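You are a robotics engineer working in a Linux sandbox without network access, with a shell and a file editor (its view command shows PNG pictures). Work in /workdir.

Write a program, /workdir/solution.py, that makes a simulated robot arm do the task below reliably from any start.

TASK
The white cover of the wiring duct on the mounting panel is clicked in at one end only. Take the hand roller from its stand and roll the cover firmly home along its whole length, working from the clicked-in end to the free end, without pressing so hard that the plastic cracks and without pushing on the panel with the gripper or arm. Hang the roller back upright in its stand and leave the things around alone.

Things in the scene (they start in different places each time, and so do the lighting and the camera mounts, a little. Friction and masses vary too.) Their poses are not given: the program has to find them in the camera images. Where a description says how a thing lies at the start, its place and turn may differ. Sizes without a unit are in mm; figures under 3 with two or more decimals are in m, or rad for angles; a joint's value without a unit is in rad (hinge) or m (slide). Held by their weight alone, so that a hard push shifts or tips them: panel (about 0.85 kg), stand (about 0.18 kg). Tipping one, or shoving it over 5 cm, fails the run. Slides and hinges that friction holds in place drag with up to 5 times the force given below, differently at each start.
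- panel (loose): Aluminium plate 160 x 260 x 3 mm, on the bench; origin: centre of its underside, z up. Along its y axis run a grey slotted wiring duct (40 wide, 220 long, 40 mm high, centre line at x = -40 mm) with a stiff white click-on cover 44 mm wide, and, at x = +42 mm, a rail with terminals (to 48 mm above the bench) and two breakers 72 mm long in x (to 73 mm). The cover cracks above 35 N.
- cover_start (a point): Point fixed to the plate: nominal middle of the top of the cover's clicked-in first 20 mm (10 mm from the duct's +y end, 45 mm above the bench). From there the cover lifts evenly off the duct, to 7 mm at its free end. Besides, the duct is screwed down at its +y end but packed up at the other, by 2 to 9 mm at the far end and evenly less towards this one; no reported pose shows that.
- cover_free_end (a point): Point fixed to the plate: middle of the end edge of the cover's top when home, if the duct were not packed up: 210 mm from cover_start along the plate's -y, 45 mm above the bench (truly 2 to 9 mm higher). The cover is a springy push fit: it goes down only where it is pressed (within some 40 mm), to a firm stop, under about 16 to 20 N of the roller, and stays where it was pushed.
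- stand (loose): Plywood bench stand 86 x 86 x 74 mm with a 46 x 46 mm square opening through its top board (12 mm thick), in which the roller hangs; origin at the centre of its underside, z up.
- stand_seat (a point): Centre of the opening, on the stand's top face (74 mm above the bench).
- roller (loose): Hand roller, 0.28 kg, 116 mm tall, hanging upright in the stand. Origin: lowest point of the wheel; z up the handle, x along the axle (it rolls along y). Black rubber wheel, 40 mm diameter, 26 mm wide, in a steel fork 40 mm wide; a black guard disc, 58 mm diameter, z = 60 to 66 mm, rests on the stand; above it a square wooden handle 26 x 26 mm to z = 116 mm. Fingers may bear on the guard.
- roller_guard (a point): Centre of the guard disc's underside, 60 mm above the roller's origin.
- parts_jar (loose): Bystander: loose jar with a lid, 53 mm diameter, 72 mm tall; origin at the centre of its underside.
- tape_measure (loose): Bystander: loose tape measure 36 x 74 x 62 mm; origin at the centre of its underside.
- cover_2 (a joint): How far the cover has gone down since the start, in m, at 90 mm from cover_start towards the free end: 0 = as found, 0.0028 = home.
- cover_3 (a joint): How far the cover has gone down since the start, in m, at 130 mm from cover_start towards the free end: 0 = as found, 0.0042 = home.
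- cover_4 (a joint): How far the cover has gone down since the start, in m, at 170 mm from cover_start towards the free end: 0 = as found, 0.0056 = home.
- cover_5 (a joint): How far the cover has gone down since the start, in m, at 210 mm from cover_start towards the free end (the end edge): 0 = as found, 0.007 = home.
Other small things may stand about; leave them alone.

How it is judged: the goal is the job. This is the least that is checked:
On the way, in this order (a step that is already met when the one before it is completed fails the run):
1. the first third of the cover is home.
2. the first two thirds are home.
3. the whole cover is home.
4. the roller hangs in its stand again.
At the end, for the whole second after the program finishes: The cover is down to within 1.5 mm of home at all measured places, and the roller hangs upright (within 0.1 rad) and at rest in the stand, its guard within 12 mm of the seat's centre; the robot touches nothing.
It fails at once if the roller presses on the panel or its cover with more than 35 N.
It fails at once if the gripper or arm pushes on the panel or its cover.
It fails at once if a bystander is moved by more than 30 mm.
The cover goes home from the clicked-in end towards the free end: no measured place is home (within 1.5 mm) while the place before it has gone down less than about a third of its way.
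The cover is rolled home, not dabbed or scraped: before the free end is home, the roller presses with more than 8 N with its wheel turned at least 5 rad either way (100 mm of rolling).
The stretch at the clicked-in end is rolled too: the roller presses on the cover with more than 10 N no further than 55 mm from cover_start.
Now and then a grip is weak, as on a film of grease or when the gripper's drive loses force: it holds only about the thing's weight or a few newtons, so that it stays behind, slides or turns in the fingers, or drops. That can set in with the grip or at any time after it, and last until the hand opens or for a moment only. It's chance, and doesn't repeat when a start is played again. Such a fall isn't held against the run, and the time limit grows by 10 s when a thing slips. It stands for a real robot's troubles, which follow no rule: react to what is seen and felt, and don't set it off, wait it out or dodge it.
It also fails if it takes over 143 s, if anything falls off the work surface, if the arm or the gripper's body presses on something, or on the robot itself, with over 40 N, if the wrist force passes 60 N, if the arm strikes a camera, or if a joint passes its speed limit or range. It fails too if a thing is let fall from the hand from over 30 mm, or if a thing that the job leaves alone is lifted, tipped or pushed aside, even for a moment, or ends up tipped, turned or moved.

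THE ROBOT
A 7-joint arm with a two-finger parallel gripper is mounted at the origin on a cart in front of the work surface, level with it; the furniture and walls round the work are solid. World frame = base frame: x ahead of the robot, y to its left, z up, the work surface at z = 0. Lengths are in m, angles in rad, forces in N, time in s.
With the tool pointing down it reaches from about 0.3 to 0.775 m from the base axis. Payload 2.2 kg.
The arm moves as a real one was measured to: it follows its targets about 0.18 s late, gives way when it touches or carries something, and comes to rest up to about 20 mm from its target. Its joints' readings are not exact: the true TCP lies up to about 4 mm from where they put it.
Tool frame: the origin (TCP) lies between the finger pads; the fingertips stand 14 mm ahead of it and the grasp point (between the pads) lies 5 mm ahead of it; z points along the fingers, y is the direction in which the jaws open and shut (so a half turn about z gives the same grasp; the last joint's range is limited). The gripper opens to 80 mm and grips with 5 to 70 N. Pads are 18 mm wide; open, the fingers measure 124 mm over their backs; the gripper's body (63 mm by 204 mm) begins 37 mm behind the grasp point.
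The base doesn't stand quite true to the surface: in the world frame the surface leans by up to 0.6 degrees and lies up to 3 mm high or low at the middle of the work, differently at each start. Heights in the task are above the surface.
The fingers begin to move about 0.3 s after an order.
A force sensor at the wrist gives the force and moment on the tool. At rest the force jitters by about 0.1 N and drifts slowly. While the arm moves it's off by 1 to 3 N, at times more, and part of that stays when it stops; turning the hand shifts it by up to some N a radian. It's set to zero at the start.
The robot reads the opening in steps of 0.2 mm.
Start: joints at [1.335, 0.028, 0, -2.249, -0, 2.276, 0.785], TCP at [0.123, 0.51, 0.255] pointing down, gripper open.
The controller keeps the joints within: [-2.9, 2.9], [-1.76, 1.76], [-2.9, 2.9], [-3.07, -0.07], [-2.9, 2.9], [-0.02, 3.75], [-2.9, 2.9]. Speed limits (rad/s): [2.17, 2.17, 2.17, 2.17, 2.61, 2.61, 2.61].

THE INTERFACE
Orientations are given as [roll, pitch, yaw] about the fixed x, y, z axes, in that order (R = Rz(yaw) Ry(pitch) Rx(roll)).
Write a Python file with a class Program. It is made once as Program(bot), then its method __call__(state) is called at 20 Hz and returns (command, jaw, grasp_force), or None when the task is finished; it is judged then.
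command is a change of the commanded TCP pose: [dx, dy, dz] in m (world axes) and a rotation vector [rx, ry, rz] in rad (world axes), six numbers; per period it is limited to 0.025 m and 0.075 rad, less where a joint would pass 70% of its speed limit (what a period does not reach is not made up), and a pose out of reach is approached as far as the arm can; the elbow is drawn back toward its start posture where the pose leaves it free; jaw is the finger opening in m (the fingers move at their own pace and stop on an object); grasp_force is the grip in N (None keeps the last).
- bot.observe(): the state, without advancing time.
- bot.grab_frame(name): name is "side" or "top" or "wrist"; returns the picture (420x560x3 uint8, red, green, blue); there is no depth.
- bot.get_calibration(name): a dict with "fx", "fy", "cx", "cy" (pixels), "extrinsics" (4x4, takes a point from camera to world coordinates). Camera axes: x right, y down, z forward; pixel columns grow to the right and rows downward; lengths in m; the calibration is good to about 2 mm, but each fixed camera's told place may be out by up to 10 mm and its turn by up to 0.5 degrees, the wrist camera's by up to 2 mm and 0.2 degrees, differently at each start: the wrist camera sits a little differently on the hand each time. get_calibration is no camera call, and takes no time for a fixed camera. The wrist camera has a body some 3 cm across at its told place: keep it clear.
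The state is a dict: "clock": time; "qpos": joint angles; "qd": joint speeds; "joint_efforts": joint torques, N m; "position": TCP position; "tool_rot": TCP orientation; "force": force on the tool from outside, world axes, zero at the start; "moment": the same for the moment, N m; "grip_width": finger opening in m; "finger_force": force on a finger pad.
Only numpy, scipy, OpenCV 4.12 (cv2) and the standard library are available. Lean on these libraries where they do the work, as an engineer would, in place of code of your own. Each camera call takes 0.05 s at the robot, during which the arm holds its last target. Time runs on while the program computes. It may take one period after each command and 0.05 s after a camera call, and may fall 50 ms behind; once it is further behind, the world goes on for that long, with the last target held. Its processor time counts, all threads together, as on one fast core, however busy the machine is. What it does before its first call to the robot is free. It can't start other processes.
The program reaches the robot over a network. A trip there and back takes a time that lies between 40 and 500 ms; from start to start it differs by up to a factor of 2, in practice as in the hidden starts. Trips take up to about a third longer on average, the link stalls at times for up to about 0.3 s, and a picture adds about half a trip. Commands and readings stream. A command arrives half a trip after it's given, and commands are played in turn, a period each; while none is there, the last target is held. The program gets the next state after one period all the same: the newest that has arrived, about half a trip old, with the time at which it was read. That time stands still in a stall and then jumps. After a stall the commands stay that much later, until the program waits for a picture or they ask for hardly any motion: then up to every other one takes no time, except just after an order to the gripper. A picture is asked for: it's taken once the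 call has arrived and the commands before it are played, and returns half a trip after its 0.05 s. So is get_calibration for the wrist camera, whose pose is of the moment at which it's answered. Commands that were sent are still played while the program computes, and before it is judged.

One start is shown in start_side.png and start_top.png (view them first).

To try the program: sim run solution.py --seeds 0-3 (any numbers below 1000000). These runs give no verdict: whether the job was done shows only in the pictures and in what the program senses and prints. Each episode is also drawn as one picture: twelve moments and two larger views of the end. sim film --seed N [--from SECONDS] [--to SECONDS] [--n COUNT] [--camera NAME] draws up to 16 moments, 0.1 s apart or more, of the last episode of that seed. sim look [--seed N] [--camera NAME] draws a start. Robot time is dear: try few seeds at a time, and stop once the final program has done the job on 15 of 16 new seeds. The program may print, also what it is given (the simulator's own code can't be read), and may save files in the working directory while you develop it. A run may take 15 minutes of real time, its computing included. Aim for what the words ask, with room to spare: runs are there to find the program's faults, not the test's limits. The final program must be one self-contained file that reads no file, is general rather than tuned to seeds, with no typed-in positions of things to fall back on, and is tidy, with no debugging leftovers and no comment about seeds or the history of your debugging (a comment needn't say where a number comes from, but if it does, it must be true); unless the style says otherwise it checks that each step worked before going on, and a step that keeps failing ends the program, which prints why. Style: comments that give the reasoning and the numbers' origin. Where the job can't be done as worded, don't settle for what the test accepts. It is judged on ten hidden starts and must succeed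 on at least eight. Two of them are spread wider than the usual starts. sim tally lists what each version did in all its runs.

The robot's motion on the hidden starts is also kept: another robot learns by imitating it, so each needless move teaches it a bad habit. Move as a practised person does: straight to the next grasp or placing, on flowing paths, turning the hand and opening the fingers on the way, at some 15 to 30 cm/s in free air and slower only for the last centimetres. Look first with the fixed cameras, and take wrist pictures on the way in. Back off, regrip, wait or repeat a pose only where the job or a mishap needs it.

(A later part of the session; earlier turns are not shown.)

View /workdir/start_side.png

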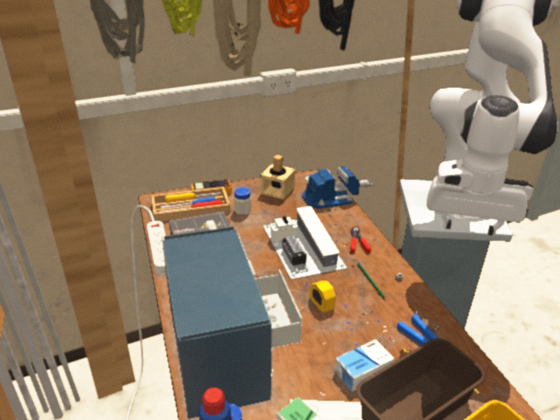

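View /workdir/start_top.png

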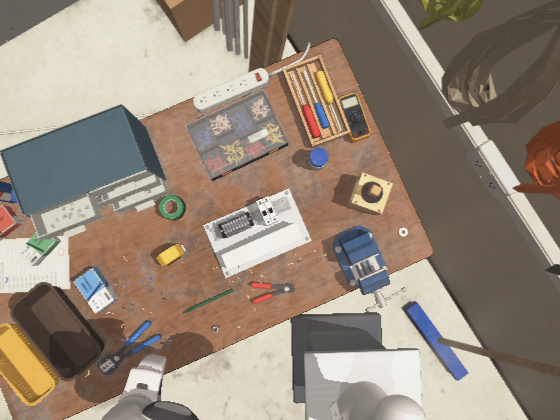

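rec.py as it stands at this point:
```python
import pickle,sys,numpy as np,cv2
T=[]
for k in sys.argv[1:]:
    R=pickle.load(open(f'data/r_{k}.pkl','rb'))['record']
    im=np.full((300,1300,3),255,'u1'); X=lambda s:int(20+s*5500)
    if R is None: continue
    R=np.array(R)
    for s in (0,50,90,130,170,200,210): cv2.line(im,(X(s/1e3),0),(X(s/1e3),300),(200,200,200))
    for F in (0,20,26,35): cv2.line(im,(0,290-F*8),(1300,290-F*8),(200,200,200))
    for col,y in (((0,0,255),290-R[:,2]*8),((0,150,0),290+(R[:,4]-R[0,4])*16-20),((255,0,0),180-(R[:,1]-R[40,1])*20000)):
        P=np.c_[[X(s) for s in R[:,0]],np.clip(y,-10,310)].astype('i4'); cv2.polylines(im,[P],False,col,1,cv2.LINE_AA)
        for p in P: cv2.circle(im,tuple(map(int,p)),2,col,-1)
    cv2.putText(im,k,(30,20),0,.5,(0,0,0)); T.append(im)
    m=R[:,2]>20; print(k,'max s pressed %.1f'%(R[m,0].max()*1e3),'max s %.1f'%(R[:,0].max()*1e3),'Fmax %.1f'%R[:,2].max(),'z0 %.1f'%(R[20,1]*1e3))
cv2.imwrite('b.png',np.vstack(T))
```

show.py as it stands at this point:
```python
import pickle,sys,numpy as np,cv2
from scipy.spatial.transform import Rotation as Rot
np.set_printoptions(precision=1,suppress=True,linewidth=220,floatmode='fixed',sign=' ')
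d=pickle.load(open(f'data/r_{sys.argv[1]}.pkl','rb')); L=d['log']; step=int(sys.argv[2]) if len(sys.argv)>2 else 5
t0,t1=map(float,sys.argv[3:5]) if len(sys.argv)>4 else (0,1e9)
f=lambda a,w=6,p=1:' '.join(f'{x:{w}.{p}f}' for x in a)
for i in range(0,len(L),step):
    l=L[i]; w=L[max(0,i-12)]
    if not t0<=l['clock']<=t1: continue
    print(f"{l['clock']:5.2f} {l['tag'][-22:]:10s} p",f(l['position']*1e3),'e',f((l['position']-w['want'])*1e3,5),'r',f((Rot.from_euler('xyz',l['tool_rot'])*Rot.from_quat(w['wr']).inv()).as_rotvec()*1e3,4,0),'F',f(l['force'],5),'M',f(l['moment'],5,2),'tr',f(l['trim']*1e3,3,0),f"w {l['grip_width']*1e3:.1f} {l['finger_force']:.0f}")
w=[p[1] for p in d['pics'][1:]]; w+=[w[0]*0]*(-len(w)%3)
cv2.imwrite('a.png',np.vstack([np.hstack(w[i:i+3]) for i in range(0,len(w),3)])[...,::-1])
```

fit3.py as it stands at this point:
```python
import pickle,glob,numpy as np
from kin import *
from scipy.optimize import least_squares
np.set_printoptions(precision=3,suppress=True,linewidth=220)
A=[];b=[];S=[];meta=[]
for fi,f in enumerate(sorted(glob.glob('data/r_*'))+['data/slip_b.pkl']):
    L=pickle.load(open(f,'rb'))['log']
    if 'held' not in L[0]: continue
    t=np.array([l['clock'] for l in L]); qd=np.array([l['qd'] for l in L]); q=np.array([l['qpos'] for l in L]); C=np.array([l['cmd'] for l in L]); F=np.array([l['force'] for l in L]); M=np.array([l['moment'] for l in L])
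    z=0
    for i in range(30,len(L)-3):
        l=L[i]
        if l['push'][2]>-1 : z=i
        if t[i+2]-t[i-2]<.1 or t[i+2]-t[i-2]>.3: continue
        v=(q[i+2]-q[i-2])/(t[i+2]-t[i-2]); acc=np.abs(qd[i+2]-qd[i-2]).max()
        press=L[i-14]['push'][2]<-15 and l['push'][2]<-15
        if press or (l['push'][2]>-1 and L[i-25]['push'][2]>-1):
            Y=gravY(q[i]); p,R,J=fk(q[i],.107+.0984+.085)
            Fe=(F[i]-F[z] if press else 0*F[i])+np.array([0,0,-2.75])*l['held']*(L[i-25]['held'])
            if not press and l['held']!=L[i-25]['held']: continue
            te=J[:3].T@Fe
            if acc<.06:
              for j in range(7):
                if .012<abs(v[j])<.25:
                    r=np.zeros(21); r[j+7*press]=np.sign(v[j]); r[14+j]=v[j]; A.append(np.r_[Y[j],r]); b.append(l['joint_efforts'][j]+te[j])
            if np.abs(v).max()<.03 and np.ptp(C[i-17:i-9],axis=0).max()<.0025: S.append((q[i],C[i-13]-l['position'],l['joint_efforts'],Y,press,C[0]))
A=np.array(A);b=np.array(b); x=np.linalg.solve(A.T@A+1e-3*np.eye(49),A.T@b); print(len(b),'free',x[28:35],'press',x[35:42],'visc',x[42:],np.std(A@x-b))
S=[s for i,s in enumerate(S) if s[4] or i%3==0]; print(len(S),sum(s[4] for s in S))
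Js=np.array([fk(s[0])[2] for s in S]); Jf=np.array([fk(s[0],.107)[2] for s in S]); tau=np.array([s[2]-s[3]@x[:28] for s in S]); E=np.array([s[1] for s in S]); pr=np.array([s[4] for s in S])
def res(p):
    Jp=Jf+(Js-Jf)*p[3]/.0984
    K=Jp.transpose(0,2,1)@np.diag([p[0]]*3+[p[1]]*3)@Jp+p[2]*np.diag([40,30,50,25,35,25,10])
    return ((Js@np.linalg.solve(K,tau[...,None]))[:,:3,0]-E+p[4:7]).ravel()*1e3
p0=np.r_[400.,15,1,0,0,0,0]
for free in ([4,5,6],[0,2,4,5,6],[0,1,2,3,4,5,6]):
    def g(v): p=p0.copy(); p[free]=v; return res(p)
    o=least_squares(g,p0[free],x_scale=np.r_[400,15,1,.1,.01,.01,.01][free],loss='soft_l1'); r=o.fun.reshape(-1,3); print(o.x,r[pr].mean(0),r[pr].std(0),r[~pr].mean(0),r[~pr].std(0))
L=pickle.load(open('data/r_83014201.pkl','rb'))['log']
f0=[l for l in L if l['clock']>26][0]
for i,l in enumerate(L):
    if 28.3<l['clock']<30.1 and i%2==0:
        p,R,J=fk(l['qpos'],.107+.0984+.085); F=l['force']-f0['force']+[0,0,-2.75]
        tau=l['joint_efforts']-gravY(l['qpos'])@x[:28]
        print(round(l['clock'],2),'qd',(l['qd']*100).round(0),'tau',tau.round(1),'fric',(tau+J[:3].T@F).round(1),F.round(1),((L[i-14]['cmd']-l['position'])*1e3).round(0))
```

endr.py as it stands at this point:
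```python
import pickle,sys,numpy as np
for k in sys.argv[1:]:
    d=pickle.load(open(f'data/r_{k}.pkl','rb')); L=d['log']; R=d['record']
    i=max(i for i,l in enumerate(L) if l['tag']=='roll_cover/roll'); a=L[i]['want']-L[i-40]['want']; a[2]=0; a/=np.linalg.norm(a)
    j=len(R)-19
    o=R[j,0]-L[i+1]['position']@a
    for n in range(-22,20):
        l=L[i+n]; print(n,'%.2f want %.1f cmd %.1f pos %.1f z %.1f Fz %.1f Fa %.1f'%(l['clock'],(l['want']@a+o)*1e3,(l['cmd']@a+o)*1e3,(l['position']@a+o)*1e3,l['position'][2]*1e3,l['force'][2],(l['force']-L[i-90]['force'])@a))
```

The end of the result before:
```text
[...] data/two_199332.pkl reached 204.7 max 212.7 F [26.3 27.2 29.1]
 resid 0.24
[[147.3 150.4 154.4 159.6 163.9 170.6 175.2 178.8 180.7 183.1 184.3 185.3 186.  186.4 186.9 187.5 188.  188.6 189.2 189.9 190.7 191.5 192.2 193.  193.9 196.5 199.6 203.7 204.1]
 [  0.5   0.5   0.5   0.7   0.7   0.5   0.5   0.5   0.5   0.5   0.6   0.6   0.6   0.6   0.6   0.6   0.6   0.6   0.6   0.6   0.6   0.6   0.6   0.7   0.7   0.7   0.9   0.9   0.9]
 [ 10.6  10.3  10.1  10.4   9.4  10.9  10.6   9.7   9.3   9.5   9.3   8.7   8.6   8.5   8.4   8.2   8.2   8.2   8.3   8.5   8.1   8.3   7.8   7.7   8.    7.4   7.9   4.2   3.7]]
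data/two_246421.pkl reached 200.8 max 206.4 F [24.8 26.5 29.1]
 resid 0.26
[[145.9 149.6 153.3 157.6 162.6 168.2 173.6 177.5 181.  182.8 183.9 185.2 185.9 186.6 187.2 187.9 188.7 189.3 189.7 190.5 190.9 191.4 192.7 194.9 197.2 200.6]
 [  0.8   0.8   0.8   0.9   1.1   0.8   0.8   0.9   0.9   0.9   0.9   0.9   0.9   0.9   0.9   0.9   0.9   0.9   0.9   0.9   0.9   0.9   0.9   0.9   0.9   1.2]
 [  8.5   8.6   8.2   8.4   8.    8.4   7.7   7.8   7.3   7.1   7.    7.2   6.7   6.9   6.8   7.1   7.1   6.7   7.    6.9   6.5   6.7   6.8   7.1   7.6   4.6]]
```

```bash
cd /workdir; rm data/two_*; sim run dev.py --seeds 11-20 | grep -v drawn | tee out.txt; python3 rec.py $(grep -o 'log [0-9]*' out.txt | cut -d' ' -f2)
```

```text
seed 11: ran (44.03 s, 0.97 s of it while the program computed)
  peaks (forces smoothed over 0.04 s; joint_speed as a share of its limit): {'wrist_N': 26.65, 'joint_speed': 0.28}
  printed:
    At 22.9 s: the cover is not home beyond 5 mm.
    Done: the cover is home and the roller hangs in its stand.
    log 90731188 lag 15.0 weak None shares [1.0, 0.94, 0.84, 0.75, 1.0, 0.91, 1.0, 0.89, 1.0, 0.95, 0.74]
seed 12: ran (33.73 s, 1.2 s of it while the program computed)
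  peaks (forces smoothed over 0.04 s; joint_speed as a share of its limit): {'wrist_N': 24.67, 'joint_speed': 0.27}
  printed:
    Done: the cover is home and the roller hangs in its stand.
    log 92417428 lag 15.0 weak None shares [1.0, 0.86, 0.72, 0.74, 0.83, 0.61, 0.85, 1.0, 0.89, 0.97, 0.89, 0.76]
seed 13: ran (31.99 s, 0.91 s of it while the program computed)
  peaks (forces smoothed over 0.04 s; joint_speed as a share of its limit): {'wrist_N': 25.79, 'joint_speed': 0.26}
  printed:
    Done: the cover is home and the roller hangs in its stand.
    log 94926626 lag 14.0 weak None shares [1.0, 0.89, 0.81, 0.87, 1.0, 0.89, 0.95, 0.9, 0.8]
seed 14: ran (32.34 s, 0.92 s of it while the program computed)
  peaks (forces smoothed over 0.04 s; joint_speed as a share of its limit): {'wrist_N': 26.37, 'joint_speed': 0.25}
  printed:
    Done: the cover is home and the roller hangs in its stand.
    log 95669233 lag 13.0 weak None shares [1.0, 0.88, 0.78, 0.81, 1.0, 0.84, 0.92, 0.82, 0.78]
seed 15: ran (31.92 s, 0.78 s of it while the program computed)
  peaks (forces smoothed over 0.04 s; joint_speed as a share of its limit): {'wrist_N': 25.54, 'joint_speed': 0.33}
  printed:
    Done: the cover is home and the roller hangs in its stand.
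    log 93078985 lag 13.0 weak None shares [1.0, 0.91, 0.83, 0.92, 0.99, 0.93, 0.91, 0.85, 0.78]
seed 16: ran (34.48 s, 0.86 s of it while the program computed)
  peaks (forces smoothed over 0.04 s; joint_speed as a share of its limit): {'wrist_N': 26.26, 'joint_speed': 0.27}
  printed:
    Done: the cover is home and the roller hangs in its stand.
    log 92572839 lag 17.0 weak None shares [1.0, 0.99, 0.75, 0.89, 1.0, 0.88, 1.0, 0.98, 0.81]
seed 17: ran (32.18 s, 0.86 s of it while the program computed)
  peaks (forces smoothed over 0.04 s; joint_speed as a share of its limit): {'wrist_N': 25.92, 'joint_speed': 0.29}
  printed:
    Done: the cover is home and the roller hangs in its stand.
    log 84631330 lag 17.0 weak None shares [1.0, 1.0, 0.82, 0.83, 1.0, 0.8, 1.0, 0.95, 0.78]
seed 18: ran (37.35 s, 0.85 s of it while the program computed)
  peaks (forces smoothed over 0.04 s; joint_speed as a share of its limit): {'wrist_N': 26.1, 'joint_speed': 0.28}
  printed:
    At 11.5 s: weak grip, gripping again.
    Done: the cover is home and the roller hangs in its stand.
    log 88465336 lag 18.0 weak (10.6417, 13.6417, 61) shares [1.0, 0.67, 0.72, 0.96, 1.0, 0.91, 0.91, 0.86, 0.73]
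seed 19: ran (31.1 s, 0.92 s of it while the program computed)
  peaks (forces smoothed over 0.04 s; joint_speed as a share of its limit): {'wrist_N': 25.1, 'joint_speed': 0.32}
  printed:
    Done: the cover is home and the roller hangs in its stand.
    log 89070488 lag 13.0 weak None shares [1.0, 0.85, 0.74, 0.91, 1.0, 0.91, 0.93, 0.88, 0.76]
seed 20: ran (32.03 s, 0.77 s of it while the program computed)
  peaks (forces smoothed over 0.04 s; joint_speed as a share of its limit): {'wrist_N': 25.47, 'joint_speed': 0.29}
  printed:
    Done: the cover is home and the roller hangs in its stand.
    log 87723402 lag 12.0 weak None shares [1.0, 0.97, 0.78, 0.85, 1.0, 0.93, 0.93, 0.97, 0.84]
10 run
90731188 max s pressed 199.9 max s 202.4 Fmax 27.9 z0 -0.2
92417428 max s pressed 204.9 max s 211.7 Fmax 28.2 z0 -1.4
94926626 max s pressed 202.2 max s 210.2 Fmax 29.0 z0 0.9
95669233 max s pressed 203.2 max s 217.4 Fmax 29.5 z0 0.2
93078985 max s pressed 201.3 max s 204.7 Fmax 29.1 z0 0.7
92572839 max s pressed 204.8 max s 217.5 Fmax 29.0 z0 -0.3
84631330 max s pressed 202.4 max s 208.6 Fmax 27.6 z0 0.4
88465336 max s pressed 202.9 max s 212.6 Fmax 29.0 z0 0.0
89070488 max s pressed 200.1 max s 205.4 Fmax 28.2 z0 -0.8
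87723402 max s pressed 203.5 max s 208.2 Fmax 28.2 z0 -0.9
```

```bash
cd /workdir; python3 rec.py 90731188 95669233 92572839 89070488; python3 show.py 88465336 3 9.3 16; cp data/r_88465336.pkl data/slip_c.pkl; python3 endr.py 95669233 | tail -16; python3 -c "
import pickle,numpy as np
np.set_printoptions(precision=1,suppress=True,linewidth=200)
R=pickle.load(open('data/r_90731188.pkl','rb'))['record']; print(R[14:50,:3].T*[[1e3],[1e3],[1]])"
```

View /workdir/b.png

View /workdir/a.png

```text
90731188 max s pressed 199.9 max s 202.4 Fmax 27.9 z0 -0.2
95669233 max s pressed 203.2 max s 217.4 Fmax 29.5 z0 0.2
92572839 max s pressed 204.8 max s 217.5 Fmax 29.0 z0 -0.3
89070488 max s pressed 200.1 max s 205.4 Fmax 28.2 z0 -0.8
 9.43 take_roller/grip p  628.2  -21.5  116.5 e  -1.5  -0.6   8.9 r   -2    3   -1 F   2.3   0.8  -0.1 M  0.02 -0.00 -0.09 tr   1  -1   4   3   6  -3 w 56.1 0
 9.58 take_roller/grip p  628.0  -21.5  109.8 e  -1.6  -0.6   4.5 r   -2    3   -1 F   2.8   0.6   0.2 M  0.02 -0.01 -0.10 tr   1  -1   4   3   6  -3 w 56.1 0
 9.70 take_roller/grip p  627.9  -21.4  106.3 e  -1.7  -0.5   1.3 r   -2    3   -1 F   2.8   0.9   0.1 M  0.02  0.00 -0.09 tr   1  -1   4   3   6  -3 w 56.1 0
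 9.88 take_roller/grip p  627.7  -21.1  104.3 e  -1.9  -0.3  -0.6 r   -1    3   -1 F   2.7   1.0   0.7 M  0.02 -0.02 -0.10 tr   1  -1   4   3   6  -3 w 56.1 0
10.03 take_roller/grip p  627.6  -20.9  104.0 e  -2.0  -0.1  -0.9 r    0    4   -1 F   2.8   1.0   0.5 M  0.02  0.00 -0.09 tr   1  -1   4   3   6  -3 w 54.5 0
10.17 take_roller/grip p  627.5  -20.8  103.8 e  -2.1   0.0  -1.1 r    1    5   -1 F   2.5   1.0   0.3 M  0.02  0.01 -0.09 tr   1  -1   4   3   6  -3 w 42.7 0
10.33 take_roller/grip p  627.5  -20.0  103.6 e  -2.2   0.9  -1.3 r    2    5   -0 F   1.7   0.2   2.8 M -0.32  0.17 -0.04 tr   1  -1   4   3   6  -3 w 26.3 25
10.41 take_roller/move p  627.5  -20.0  103.6 e  -2.2   0.9  -1.3 r    2    5   -1 F   2.6   1.2   1.4 M  0.06 -0.02 -0.12 tr   1  -1   4   3   5  -2 w 25.9 59
10.64 take_roller/halt p  627.4  -20.0  103.6 e  -2.2   0.8  -1.4 r    2    5    0 F   2.9   1.5   0.9 M  0.04 -0.07 -0.09 tr   1  -1   4   3   4  -2 w 25.9 26
10.74 take_roller/halt p  627.4  -20.0  103.6 e  -2.2   0.8  -1.4 r    2    5    0 F   3.0   1.6   0.8 M  0.03 -0.09 -0.08 tr   1  -1   4   2   4  -2 w 25.9 26
10.94 take_roller/move p  627.5  -20.0  103.6 e  -2.2   0.8  -1.4 r    2    6    0 F   3.0   1.6   0.9 M  0.03 -0.09 -0.09 tr   2  -1   4   2   3  -2 w 25.9 26
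11.07 take_roller/move p  627.5  -20.0  103.6 e  -2.2   0.8  -1.9 r    2    6    0 F   3.1   1.4   0.9 M  0.04 -0.10 -0.09 tr   2  -1   4   2   2  -2 w 25.9 26
11.23 take_roller/move p  627.6  -20.1  104.0 e  -2.0   0.7  -4.4 r    3    5    0 F   2.4   1.3  -2.5 M  0.02  0.01 -0.11 tr   2  -1   5   2   1  -3 w 25.9 26
11.38 take_roller/move p  628.3  -20.3  105.9 e  -1.3   0.5  -3.9 r    3    2   -0 F   2.2   0.7  -2.5 M -0.01  0.03 -0.10 tr   2  -1   5   1   1  -3 w 25.9 26
11.53 take_roller/regrip p  629.5  -20.5  109.2 e  -0.2   0.3  -0.5 r    3   -3   -0 F   2.4   0.9  -2.5 M -0.02  0.03 -0.08 tr   3  -1   5   1   1  -2 w 25.9 26
11.65 take_roller/regrip p  630.0  -20.6  110.6 e   0.3   0.3   2.5 r    3   -5   -0 F   2.3   0.8  -2.0 M  0.00  0.03 -0.08 tr   2  -1   5   1   2  -2 w 25.9 26
11.82 take_roller/regrip p  630.3  -20.7  110.9 e   0.6   0.2   4.9 r    2   -6   -0 F   2.5   1.0  -2.4 M  0.02  0.02 -0.08 tr   2  -1   4   0   3  -2 w 25.9 26
11.98 take_roller/regrip p  630.4  -20.7  110.8 e   0.8   0.1   5.8 r    1   -6   -0 F   1.9   0.8  -0.5 M  0.03  0.14 -0.10 tr   2  -1   4   0   3  -2 w 25.9 26
12.13 take_roller/regrip p  630.7  -20.8  110.8 e   1.1   0.1   5.8 r    1   -6   -0 F   1.8   0.9  -0.2 M  0.03  0.17 -0.09 tr   2  -1   4   0   4  -2 w 25.9 26
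12.25 take_roller/regrip p  630.9  -20.9  110.8 e   1.2   0.0   5.8 r    0   -6   -0 F   1.8   0.8  -0.4 M  0.03  0.16 -0.09 tr   2  -1   4   0   5  -2 w 25.9 26
12.37 take_roller/regrip p  630.9  -20.9  110.8 e   1.3  -0.0   5.8 r    0   -6   -0 F   1.8   0.9  -0.4 M  0.02  0.16 -0.09 tr   2  -1   3   0   6  -2 w 25.9 26
12.56 ake_roller/regrip/grip p  631.9  -21.0  111.3 e   2.2  -0.1   6.4 r   -0   -8   -0 F   2.4   0.8  -0.2 M  0.00 -0.00 -0.08 tr   2  -1   2   0   7  -2 w 37.7 0
12.72 ake_roller/regrip/grip p  632.3  -21.3  111.6 e   2.7  -0.4   6.7 r   -0   -9   -0 F   2.6   1.0  -0.3 M  0.00  0.01 -0.09 tr   1  -1   2   0   8  -2 w 40.0 0
12.86 ake_roller/regrip/grip p  632.3  -21.3  111.5 e   2.7  -0.4   6.5 r   -0   -8   -0 F   2.7   0.9  -0.3 M -0.00 -0.01 -0.09 tr   1  -1   1   0   9  -2 w 40.0 0
13.01 ake_roller/regrip/grip p  632.2  -21.2  111.1 e   2.5  -0.3   6.2 r   -0   -8    0 F   2.6   0.8  -0.0 M  0.00  0.01 -0.09 tr   1  -1  -0   0  10  -2 w 40.0 0
13.18 ake_roller/regrip/grip p  632.0  -21.1  110.7 e   2.4  -0.3   5.7 r   -0   -7    0 F   2.8   0.8  -0.2 M  0.01  0.01 -0.09 tr   0  -1  -1   0  11  -2 w 40.0 0
13.32 ake_roller/regrip/grip p  631.8  -21.2  110.1 e   2.2  -0.3   5.1 r   -0   -6    0 F   2.5   0.8   0.0 M  0.00  0.01 -0.09 tr   0  -1  -1   0  12  -2 w 40.0 0
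13.47 ake_roller/regrip/grip p  631.5  -21.3  109.3 e   1.9  -0.4   4.3 r   -0   -5   -0 F   2.4   0.8   0.2 M  0.01  0.02 -0.09 tr  -0  -1  -2   0  12  -2 w 40.0 0
13.64 ake_roller/regrip/grip p  631.2  -21.3  108.3 e   1.5  -0.4   3.4 r   -0   -3   -0 F   2.3   0.8   0.4 M  0.01 -0.00 -0.08 tr  -0  -1  -3   0  13  -2 w 29.1 0
13.76 take_roller/move p  631.1  -21.2  108.2 e   1.5  -0.3   3.2 r   -1   -3   -0 F   2.3   0.9   1.5 M  0.01  0.02 -0.08 tr  -1  -1  -3   0  13  -2 w 25.7 60
13.93 take_roller/move p  631.1  -21.2  108.2 e   1.5  -0.3   3.2 r   -1   -3   -0 F   2.3   0.9   1.8 M -0.00  0.01 -0.09 tr  -1  -1  -3   0  14  -2 w 25.7 60
14.08 take_roller/move p  631.1  -21.2  108.1 e   1.5  -0.3   3.2 r   -1   -3   -0 F   2.4   0.8   2.2 M  0.01  0.01 -0.08 tr  -1  -1  -4   1  14  -2 w 25.7 60
14.22 take_roller/move p  631.1  -21.2  108.1 e   1.5  -0.3   3.2 r   -1   -3   -0 F   2.3   0.9   2.6 M -0.00  0.03 -0.08 tr  -1  -1  -4   1  14  -2 w 25.7 60
14.35 take_roller/move p  631.1  -21.2  108.1 e   1.5  -0.3   2.6 r   -1   -3   -0 F   2.2   0.9   2.8 M  0.01  0.03 -0.09 tr  -1  -1  -4   1  15  -2 w 25.7 60
14.53 take_roller/move p  631.1  -21.2  108.1 e   1.5  -0.3  -1.0 r   -1   -3   -0 F   2.3   0.8   3.2 M -0.03  0.04 -0.08 tr  -2  -1  -4   1  15  -2 w 25.7 60
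14.62 take_roller/move p  631.1  -21.2  108.1 e   1.5  -0.3  -8.9 r   -1   -3   -0 F   2.4   0.9   2.4 M -0.03 -0.00 -0.08 tr  -2  -1  -4   1  15  -2 w 25.7 60
14.83 roll_cover/move p  630.4  -21.1  108.5 e   0.8  -0.3 -20.7 r    0    0   -1 F   2.5   0.8  -2.9 M -0.01 -0.03 -0.08 tr  -2  -1  -4   1  16  -2 w 25.7 60
14.98 roll_cover/move p  629.0  -20.8  112.0 e  -0.6   0.0 -32.4 r    2    8   -0 F   2.6   0.9  -3.6 M  0.01 -0.01 -0.09 tr  -2  -1  -4   1  15  -2 w 25.7 60
15.12 roll_cover/move p  628.7  -20.6  122.0 e  -0.9   0.3 -39.0 r    2   10   -0 F   2.9   0.9  -3.2 M -0.01 -0.03 -0.09 tr  -2  -1  -4   1  14  -2 w 25.7 60
15.26 roll_cover/move p  628.5  -20.4  137.9 e  -1.1   0.4 -39.0 r    3   10    0 F   2.6   1.3  -3.6 M -0.01 -0.04 -0.11 tr  -2  -1  -4   0  13  -2 w 25.7 60
15.43 roll_cover/move p  627.7  -20.3  159.3 e  -1.9   0.6 -31.0 r    5   10    0 F   2.6   0.9  -2.5 M -0.01 -0.04 -0.10 tr  -1  -1  -4  -0  12  -2 w 25.7 60
15.59 roll_cover/move p  626.4  -20.1  175.8 e  -1.9  -1.7 -23.8 r    6   10   -1 F   2.9   0.8  -3.2 M -0.02 -0.02 -0.10 tr  -1  -1  -4  -1  11  -2 w 25.7 60
15.73 roll_cover/move p  625.4  -19.3  187.1 e   1.8 -10.0 -17.5 r    5   10   -7 F   3.5   0.7  -2.8 M -0.05 -0.02 -0.10 tr  -1  -1  -4  -1  10  -2 w 25.7 60
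15.89 roll_cover/move p  625.1  -13.5  195.1 e  10.9 -21.9 -10.8 r    2    6  -15 F   2.6  -0.3  -2.0 M -0.08 -0.06 -0.09 tr  -0  -1  -4  -2   9  -2 w 25.7 60
4 22.03 want 202.0 cmd 207.2 pos 194.4 z 136.7 Fz 23.8 Fa -2.4
5 22.08 want 202.0 cmd 207.0 pos 194.9 z 136.7 Fz 23.3 Fa -2.3
6 22.14 want 202.0 cmd 206.8 pos 195.4 z 136.7 Fz 23.4 Fa -2.2
7 22.18 want 202.0 cmd 206.6 pos 195.8 z 136.7 Fz 23.4 Fa -2.4
8 22.23 want 202.0 cmd 206.4 pos 196.3 z 136.8 Fz 23.5 Fa -2.3
9 22.27 want 202.0 cmd 206.3 pos 196.8 z 136.8 Fz 23.6 Fa -1.9
10 22.32 want 202.0 cmd 206.1 pos 197.4 z 136.8 Fz 23.7 Fa -1.6
11 22.39 want 202.0 cmd 206.0 pos 199.0 z 136.9 Fz 23.8 Fa -1.4
12 22.44 want 202.0 cmd 205.9 pos 201.1 z 137.0 Fz 22.8 Fa -0.4
13 22.48 want 202.0 cmd 205.9 pos 203.1 z 137.0 Fz 21.3 Fa 1.6
14 22.54 want 202.0 cmd 205.8 pos 209.5 z 135.8 Fz 11.0 Fa 6.9
15 22.59 want 202.0 cmd 205.8 pos 214.8 z 132.7 Fz 0.5 Fa 8.8
16 22.64 want 202.0 cmd 205.8 pos 217.3 z 128.7 Fz -4.0 Fa 7.6
17 22.69 want 202.0 cmd 205.7 pos 217.5 z 126.8 Fz -3.3 Fa 7.7
18 22.74 want 202.0 cmd 205.7 pos 217.0 z 127.3 Fz -2.3 Fa 6.6
19 22.80 want 202.1 cmd 205.7 pos 216.1 z 128.9 Fz -2.2 Fa 5.9
[[ 4.8  4.8  4.8  4.8  4.8  4.8  4.8  4.8  4.8  4.9  5.   5.   5.   5.   5.1  5.1  5.1  5.1  5.1  5.2  5.2  5.2  5.4  5.7  6.7  8.   9.4 11.  11.5 13.2 16.6 18.8 21.6 24.1 25.9 28.6]
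 [-0.  -0.  -0.  -0.  -0.2 -0.2 -0.2 -0.3 -0.4 -0.6 -0.8 -0.9 -1.  -1.  -1.1 -1.2 -1.2 -1.2 -1.2 -1.2 -1.2 -1.3 -1.3 -1.4 -1.5 -1.6 -1.7 -1.7 -1.7 -1.7 -1.7 -1.7 -1.7 -1.7 -1.8 -1.8]
 [ 2.7  2.4  2.4  2.5  3.9  5.   5.   5.7  7.8 11.9 14.2 16.7 18.7 19.7 21.1 22.7 23.2 23.3 23.7 24.  24.5 25.1 26.6 27.9 27.9 27.7 26.9 26.9 26.8 27.  27.1 26.8 26.7 26.6 26.5 27. ]]
```

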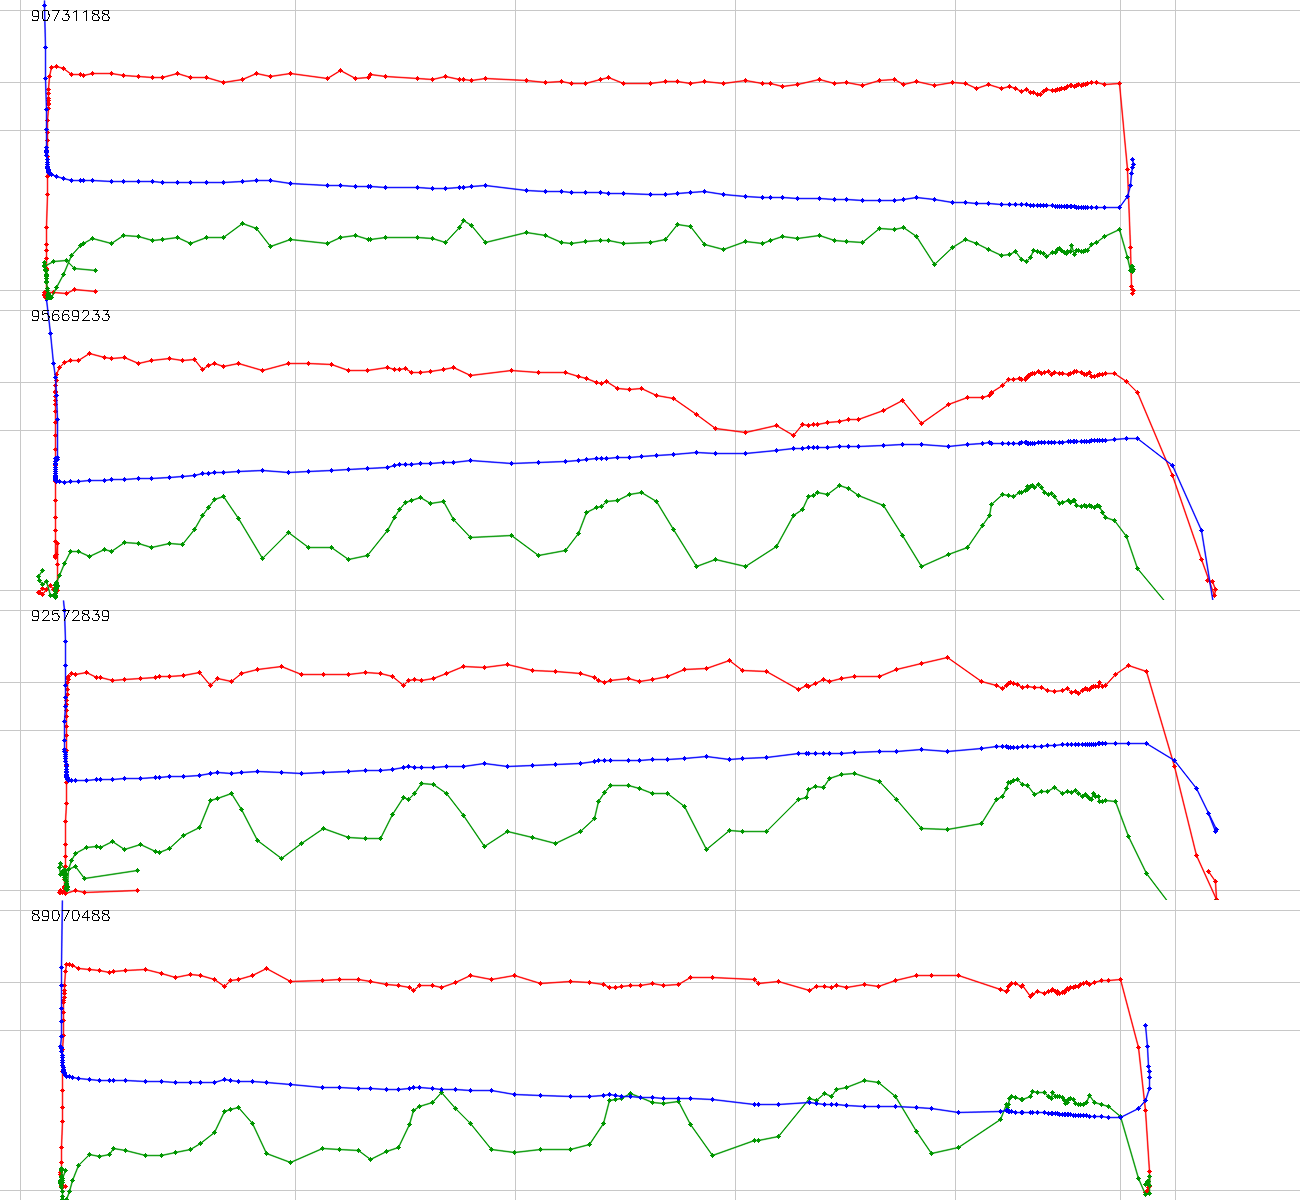

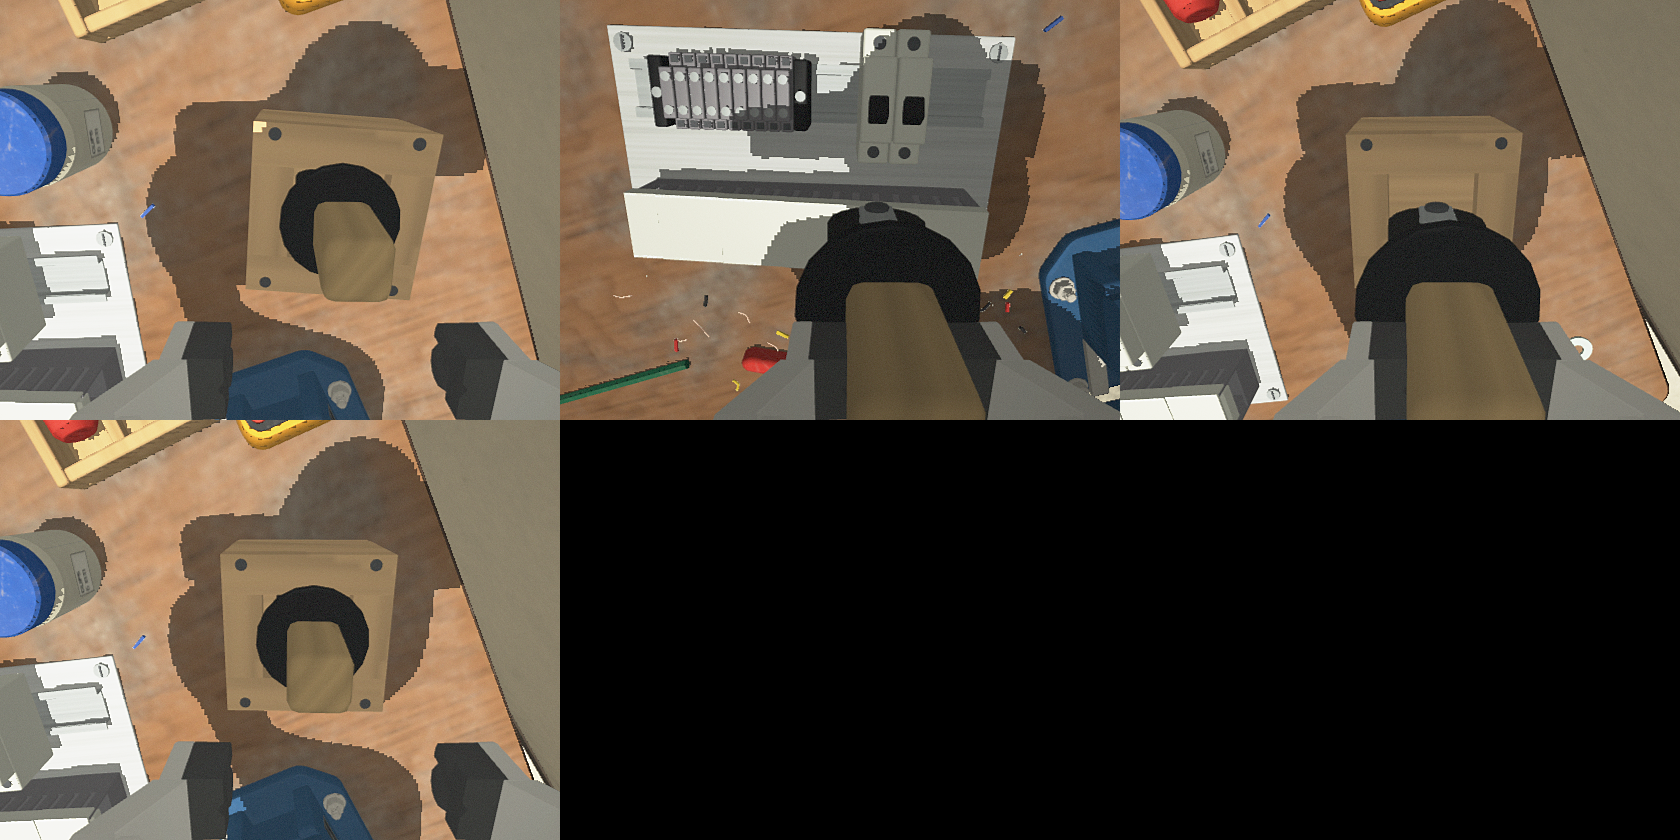

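```bash
cd /workdir; cat > fit4.py <<'E'
exec(open('fit3.py').read().split('S=[s for i,s')[0])
L=pickle.load(open('data/r_95669233.pkl','rb'))['log']
I=[i for i,l in enumerate(L) if l['tag']=='roll_cover/roll']; f0=L[I[0]-20]
for i in I[10::4]:
        l=L[i]; p,R,J=fk(l['qpos'],.107+.0984+.085); F=l['force']-f0['force']+[0,0,-2.75]
        tau=l['joint_efforts']-gravY(l['qpos'])@x[:28]; w=L[i-13]
        print(round(l['clock'],2),'qd',((L[i+2]['qpos']-L[i-2]['qpos'])*500).round(1),'fric',(tau+J[:3].T@F).round(1)[1::2],F.round(1),'push',w['push'][2].round(1),'ff',((w['cmd']-w['want']-w['trim'][:3])*1e3).round(0),'e',((w['want']-l['position'])*1e3).round(0))
E
python3 fit4.py; python3 show.py 90731188 4 16 22 | cut -c1-175
cat > v5.py <<'E'
import pickle,cv2,numpy as np
d=pickle.load(open('data/p0_92330735.pkl','rb'))
a=cv2.resize(d['top'][0][80:320,0:420],None,fx=3,fy=3,interpolation=cv2.INTER_CUBIC); b=cv2.resize(d['side'][0][150:390,140:380],None,fx=3,fy=3,interpolation=cv2.INTER_CUBIC)
cv2.imwrite('b.png',np.hstack([a,b])[...,::-1])
E
python3 v5.py
```

View /workdir/b.png

```text
14976 free [1.202 1.211 0.74  1.008 0.807 0.593 0.514] press [1.195 0.874 0.805 1.3   0.933 0.49  0.431] visc [ 1.067  0.719  2.043  0.137  0.224 -0.143 -0.084] 0.3227090598486911
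16.69 qd [ 2.3  0.  -2.3  0.   1.1  0.  -0.1] fric [ 0.6 -0.7 -0.3] [-0.7 -1.9 22. ] push -22.5 ff [-12.  -8. -39.] e [1. 2. 0.]
16.89 qd [ 2.3 -0.  -3.5 -0.   1.5  0.  -2.4] fric [-0.6 -0.4 -0.3] [-1.7 -1.3 24.2] push -22.7 ff [-12.  -8. -39.] e [1. 1. 0.]
17.08 qd [ 0.  -0.8 -6.5 -0.4  2.5 -0.3 -7.9] fric [-1.1 -1.1 -0.7] [-4.3 -0.6 26. ] push -22.7 ff [ -9. -14. -39.] e [0. 2. 0.]
17.27 qd [-0.1 -1.5 -7.3 -1.5  2.8 -0.  -9.5] fric [-1.2 -1.1 -0.7] [-5.  -0.4 26.4] push -22.6 ff [ -6. -20. -39.] e [-1.  4.  0.]
17.49 qd [ -3.2  -1.5  -5.2  -1.4   2.5   0.  -10.8] fric [-1.1 -1.2 -0.6] [-4.6 -0.3 25.9] push -22.6 ff [ -6. -20. -39.] e [-2.  5.  0.]
17.68 qd [-3.9 -0.7 -2.5 -0.7  3.  -0.  -9.7] fric [-1.3 -1.  -0.4] [-5.7  2.3 25.6] push -22.4 ff [ -6. -20. -38.] e [0. 1. 0.]
17.9 qd [ -8.7  -1.2  -6.3  -1.    0.    0.  -13.3] fric [-1.2 -1.2 -0.6] [-5.1  0.3 25.6] push -22.0 ff [ -6. -20. -38.] e [-1.  3. -0.]
18.08 qd [ -7.2  -0.9  -3.1  -0.5   0.7  -0.  -10.6] fric [-1.1 -1.  -0.4] [-3.7 -0.5 24.7] push -21.6 ff [ -6. -19. -37.] e [-3.  5. -0.]
18.29 qd [-3.9 -0.2 -0.9 -0.1  3.   0.  -8.6] fric [-1.1 -1.2 -0.6] [-6.1  1.8 25. ] push -21.4 ff [ -5. -19. -37.] e [-1.  2. -0.]
18.49 qd [-5.6 -0.4 -2.7  0.   0.9  0.  -9. ] fric [-1.2 -0.8 -0.5] [-5.8  2.1 24.8] push -21.1 ff [ -5. -19. -36.] e [ 1. -2. -0.]
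18.69 qd [-11.9  -0.5  -5.7  -0.    0.   -0.  -15.7] fric [-1.3 -0.2 -0.3] [-3.  -0.2 24.4] push -20.9 ff [ -5. -18. -36.] e [-2.  3. -1.]
18.86 qd [-4.7 -0.3 -0.3 -0.   1.5  0.  -7.6] fric [-1.   0.3  0. ] [-3.5  3.1 23.1] push -20.7 ff [ -5. -18. -36.] e [-2.  3. -1.]
19.1 qd [-6.4 -0.1 -1.9  0.4  0.5  0.  -9.8] fric [-0.9  0.9  0.2] [-3.   4.3 22.3] push -20.5 ff [ -5. -17. -35.] e [ 1. -1. -1.]
19.3 qd [ -8.7   0.   -5.6   0.7  -0.    0.2 -12.4] fric [0.7 0.3 0.2] [ 0.1  0.9 19.1] push -20.4 ff [ -4. -17. -35.] e [ 1.  0. -1.]
19.49 qd [ -8.5   0.5  -1.9   1.5   0.    0.3 -11.1] fric [1.5 0.8 0.5] [ 0.6  4.9 16.6] push -20.3 ff [ -4. -17. -35.] e [-2.  6. -1.]
19.69 qd [-3.6  0.5 -1.3  1.  -0.   0.  -6.2] fric [1.2 1.  0.3] [-1.1  5.6 17.9] push -20.5 ff [ -3. -17. -36.] e [ 1.  0. -1.]
19.87 qd [ -7.    1.1  -3.1   2.1  -0.    0.  -10. ] fric [1.2 1.1 0.2] [-1.1  5.4 18.6] push -20.8 ff [ -3. -17. -36.] e [ 3. -3. -1.]
20.08 qd [ -9.3   1.9  -3.5   3.3   0.   -0.  -11.3] fric [0.7 1.5 0.3] [ 1.3  2.6 20.4] push -21.7 ff [ -4. -17. -38.] e [-0.  2. -1.]
20.3 qd [-1.4  0.2 -0.   0.4 -0.   0.  -2.5] fric [ 1.1  1.  -0.3] [-1.7  4.4 21.8] push -22.7 ff [ -5. -16. -40.] e [-1.  3. -1.]
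20.31 qd [-2.7  0.5  0.   0.9 -0.  -0.  -4.1] fric [ 1.1  1.  -0.3] [-1.8  4.3 21.9] push -23.6 ff [ -5. -15. -41.] e [ 3. -3. -1.]
20.7 qd [-2.2  0.4 -0.   0.6  0.   0.  -2.1] fric [ 0.9  1.2 -0.4] [-2.4  4.9 23.7] push -24.3 ff [ -6. -15. -43.] e [ 3. -2. -1.]
20.89 qd [-0.9  0.2  0.   0.3  0.  -0.  -1. ] fric [ 1.   1.1 -0.5] [-2.6  5.  23.8] push -24.7 ff [ -6. -15. -44.] e [ 3. -2. -1.]
21.09 qd [-1.1  0.2 -0.   0.4 -0.  -0.1 -1.2] fric [ 1.   1.2 -0.5] [-2.8  5.1 24.2] push -25.0 ff [ -6. -15. -44.] e [ 3. -3. -1.]
21.28 qd [-2.3  0.5  0.   1.  -0.  -0.5 -2.1] fric [ 1.1  1.  -0.6] [-3.   4.9 24.3] push -25.1 ff [ -6. -15. -44.] e [ 3. -4. -1.]
21.44 qd [-2.3  0.5 -0.   0.9  0.  -0.3 -2.1] fric [ 1.   1.2 -0.4] [-2.3  4.7 24.4] push -25.2 ff [ -6. -15. -45.] e [ 3. -3. -1.]
21.68 qd [-1.8  0.3 -0.   0.6  0.  -0.1 -1.6] fric [ 1.   1.2 -0.5] [-2.2  4.3 24.3] push -25.1 ff [ -6. -15. -44.] e [ 2. -2. -1.]
16.03 roll_cover/roll/bear p  422.4  364.1  150.7 e  -1.5  -5.2   7.8 r   -1   -1    3 F  -0.8   2.8  -2.0 M  0.10 -0.05  0.01 tr   2  -2   3   2   4  -2 w 25.7 60
16.23 roll_cover/roll/bear p  421.8  367.5  138.9 e  -2.1  -1.9   4.5 r    0    2    2 F  -1.0   1.3  -2.7 M  0.02 -0.06  0.02 tr   2  -2   3   2   4  -2 w 25.7 60
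16.46 roll_cover/roll/bear p  422.7  366.9  130.7 e  -1.2  -2.4   1.6 r    0    2   -0 F  -1.7   1.7  -2.4 M -0.00 -0.07  0.02 tr   2  -2   3   2   4  -2 w 25.7 60
16.61 roll_cover/roll/bear p  422.7  367.0  127.9 e  -1.2  -2.3   0.2 r    1    2   -1 F  -1.2   1.5  -2.3 M  0.01 -0.09  0.01 tr   2  -2   3   2   4  -2 w 25.7 60
16.85 roll_cover/roll/bear p  422.6  366.8  127.1 e  -1.3  -2.5  -0.6 r    0    3   -1 F  -1.6   1.6   1.5 M  0.05 -0.02  0.02 tr   2  -2   3   2   4  -2 w 25.7 60
17.03 roll_cover/roll p  422.3  366.9  126.6 e  -1.6  -2.4  -1.0 r   -1    2    0 F  -2.1   1.2   8.5 M -0.03  0.10  0.03 tr   2  -2   3   2   4  -2 w 25.7 60
17.23 roll_cover/roll p  422.0  367.0  126.3 e  -1.9  -2.3  -1.3 r   -3    2    1 F  -2.7   0.9  15.3 M -0.08  0.24  0.03 tr   2  -2   3   2   4  -2 w 25.7 60
17.43 roll_cover/roll p  421.9  367.1  126.1 e  -2.0  -2.3  -1.6 r   -4    2    0 F  -2.9   0.6  19.8 M -0.14  0.30  0.02 tr   2  -2   3   2   4  -2 w 25.7 60
17.63 roll_cover/roll p  421.8  367.1  126.0 e  -2.1  -1.2  -1.7 r   -4    2   -2 F  -2.7   0.6  22.1 M -0.13  0.34  0.02 tr   2  -2   3   2   4  -2 w 25.7 60
17.85 roll_cover/roll p  422.1  366.5  125.9 e  -1.7   2.1  -1.9 r   -4    2   -2 F  -4.1   2.5  24.6 M  0.33  0.70  0.02 tr   2  -2   3   2   4  -2 w 25.7 60
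18.05 roll_cover/roll p  422.2  361.2  126.0 e  -1.5   3.4  -2.0 r   -7    3   -2 F  -4.0   3.5  24.3 M  0.56  0.67  0.05 tr   2  -2   3   2   4  -2 w 25.7 60
18.23 roll_cover/roll p  422.5  352.6  126.2 e  -1.0   4.3  -2.0 r  -10    7   -2 F  -4.0   3.9  23.6 M  0.62  0.70  0.06 tr   2  -2   3   2   4  -2 w 25.7 60
18.45 roll_cover/roll p  422.7  341.7  126.5 e  -0.6   4.4  -2.0 r  -13   10   -1 F  -4.2   6.0  22.5 M  1.21  0.62  0.05 tr   2  -2   3   2   4  -2 w 25.7 60
18.54 roll_cover/roll p  422.6  339.0  126.6 e  -0.6  12.7  -2.2 r  -10    9   -0 F  -3.6   6.4  23.7 M  1.37  0.61  0.06 tr   2  -2   3   2   4  -2 w 25.7 60
18.85 roll_cover/roll p  421.7  317.9  124.8 e  -1.3   2.5  -4.3 r  -18   15   -2 F  -4.1   3.9  23.3 M  0.59  0.77  0.06 tr   2  -2   3   2   4  -2 w 25.7 60
19.05 roll_cover/roll p  421.4  307.2  125.0 e  -1.3   2.9  -4.3 r  -18   15   -1 F  -4.0   4.7  22.3 M  0.85  0.71  0.06 tr   2  -2   3   2   4  -2 w 25.7 60
19.17 roll_cover/roll p  421.1  304.6  125.1 e  -1.4  11.2  -4.5 r  -13   12   -0 F  -3.7   6.8  21.9 M  1.37  0.62  0.07 tr   2  -2   3   2   4  -2 w 25.7 60
19.43 roll_cover/roll p  420.8  295.2  125.3 e  -1.6  12.8  -4.6 r   -9   10    2 F  -3.8   6.7  22.0 M  1.26  0.67  0.08 tr   2  -2   3   2   4  -2 w 25.7 60
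19.64 roll_cover/roll p  421.0  277.6  125.5 e  -1.2   6.2  -4.7 r  -15   15   -1 F  -3.8   3.5  22.5 M  0.65  0.75  0.07 tr   2  -2   3   2   4  -2 w 25.7 60
19.82 roll_cover/roll p  420.7  268.4  125.8 e  -1.3   8.0  -4.7 r  -13   14   -1 F  -3.5   6.3  21.4 M  1.45  0.60  0.07 tr   2  -2   3   2   4  -2 w 25.7 60
20.03 roll_cover/roll p  420.3  261.7  125.9 e  -1.5  12.3  -4.9 r  -10   10    2 F  -3.7   7.3  22.1 M  1.60  0.62  0.07 tr   2  -2   3   2   4  -2 w 25.7 60
20.19 roll_cover/roll p  420.3  252.7  126.1 e  -1.3  14.3  -5.0 r  -11   11    2 F  -3.6   4.7  24.7 M  0.87  0.70  0.07 tr   2  -2   3   2   4  -2 w 25.7 60
20.46 roll_cover/roll p  420.2  232.5  126.5 e  -1.2   5.1  -4.9 r  -14   15   -1 F  -3.4   6.7  21.3 M  1.50  0.57  0.07 tr   2  -2   3   2   4  -2 w 25.7 60
20.62 roll_cover/roll p  419.8  228.2  126.5 e  -1.4  11.8  -5.2 r  -11   11    2 F  -3.5   7.2  22.3 M  1.64  0.52  0.07 tr   2  -2   3   2   4  -2 w 25.7 60
20.83 roll_cover/roll p  419.7  217.8  126.7 e  -1.3  12.4  -5.3 r  -11   12    3 F  -3.8   7.2  23.2 M  1.56  0.60  0.08 tr   2  -2   3   2   4  -2 w 25.7 60
20.98 roll_cover/roll p  419.8  205.9  126.8 e  -1.1   7.4  -5.3 r  -14   15   -0 F  -4.4   4.4  25.6 M  0.80  0.74  0.08 tr   2  -2   3   2   4  -2 w 25.7 60
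21.25 roll_cover/roll p  419.3  195.2  127.1 e  -1.5   2.1  -5.2 r  -12   12    1 F  -2.5   7.7  22.3 M  1.56  0.36  0.10 tr   2  -2   3   2   4  -2 w 25.7 60
21.45 roll_cover/roll p  419.2  193.1  127.1 e  -1.5   4.5  -5.3 r  -12   11    3 F  -2.7   7.6  22.7 M  1.67  0.39  0.08 tr   2  -2   3   2   4  -2 w 25.7 60
21.57 roll_cover/roll p  419.2  190.4  127.2 e  -1.5   4.6  -5.3 r  -12   11    3 F  -2.8   7.5  22.3 M  1.61  0.36  0.07 tr   2  -2   3   2   4  -2 w 25.7 60
21.85 roll_cover/roll p  419.0  185.2  127.3 e  -1.6   1.1  -5.2 r  -11   11    3 F  -2.5   6.8  21.8 M  1.46  0.19  0.08 tr   2  -2   3   2   4  -2 w 25.7 60
```

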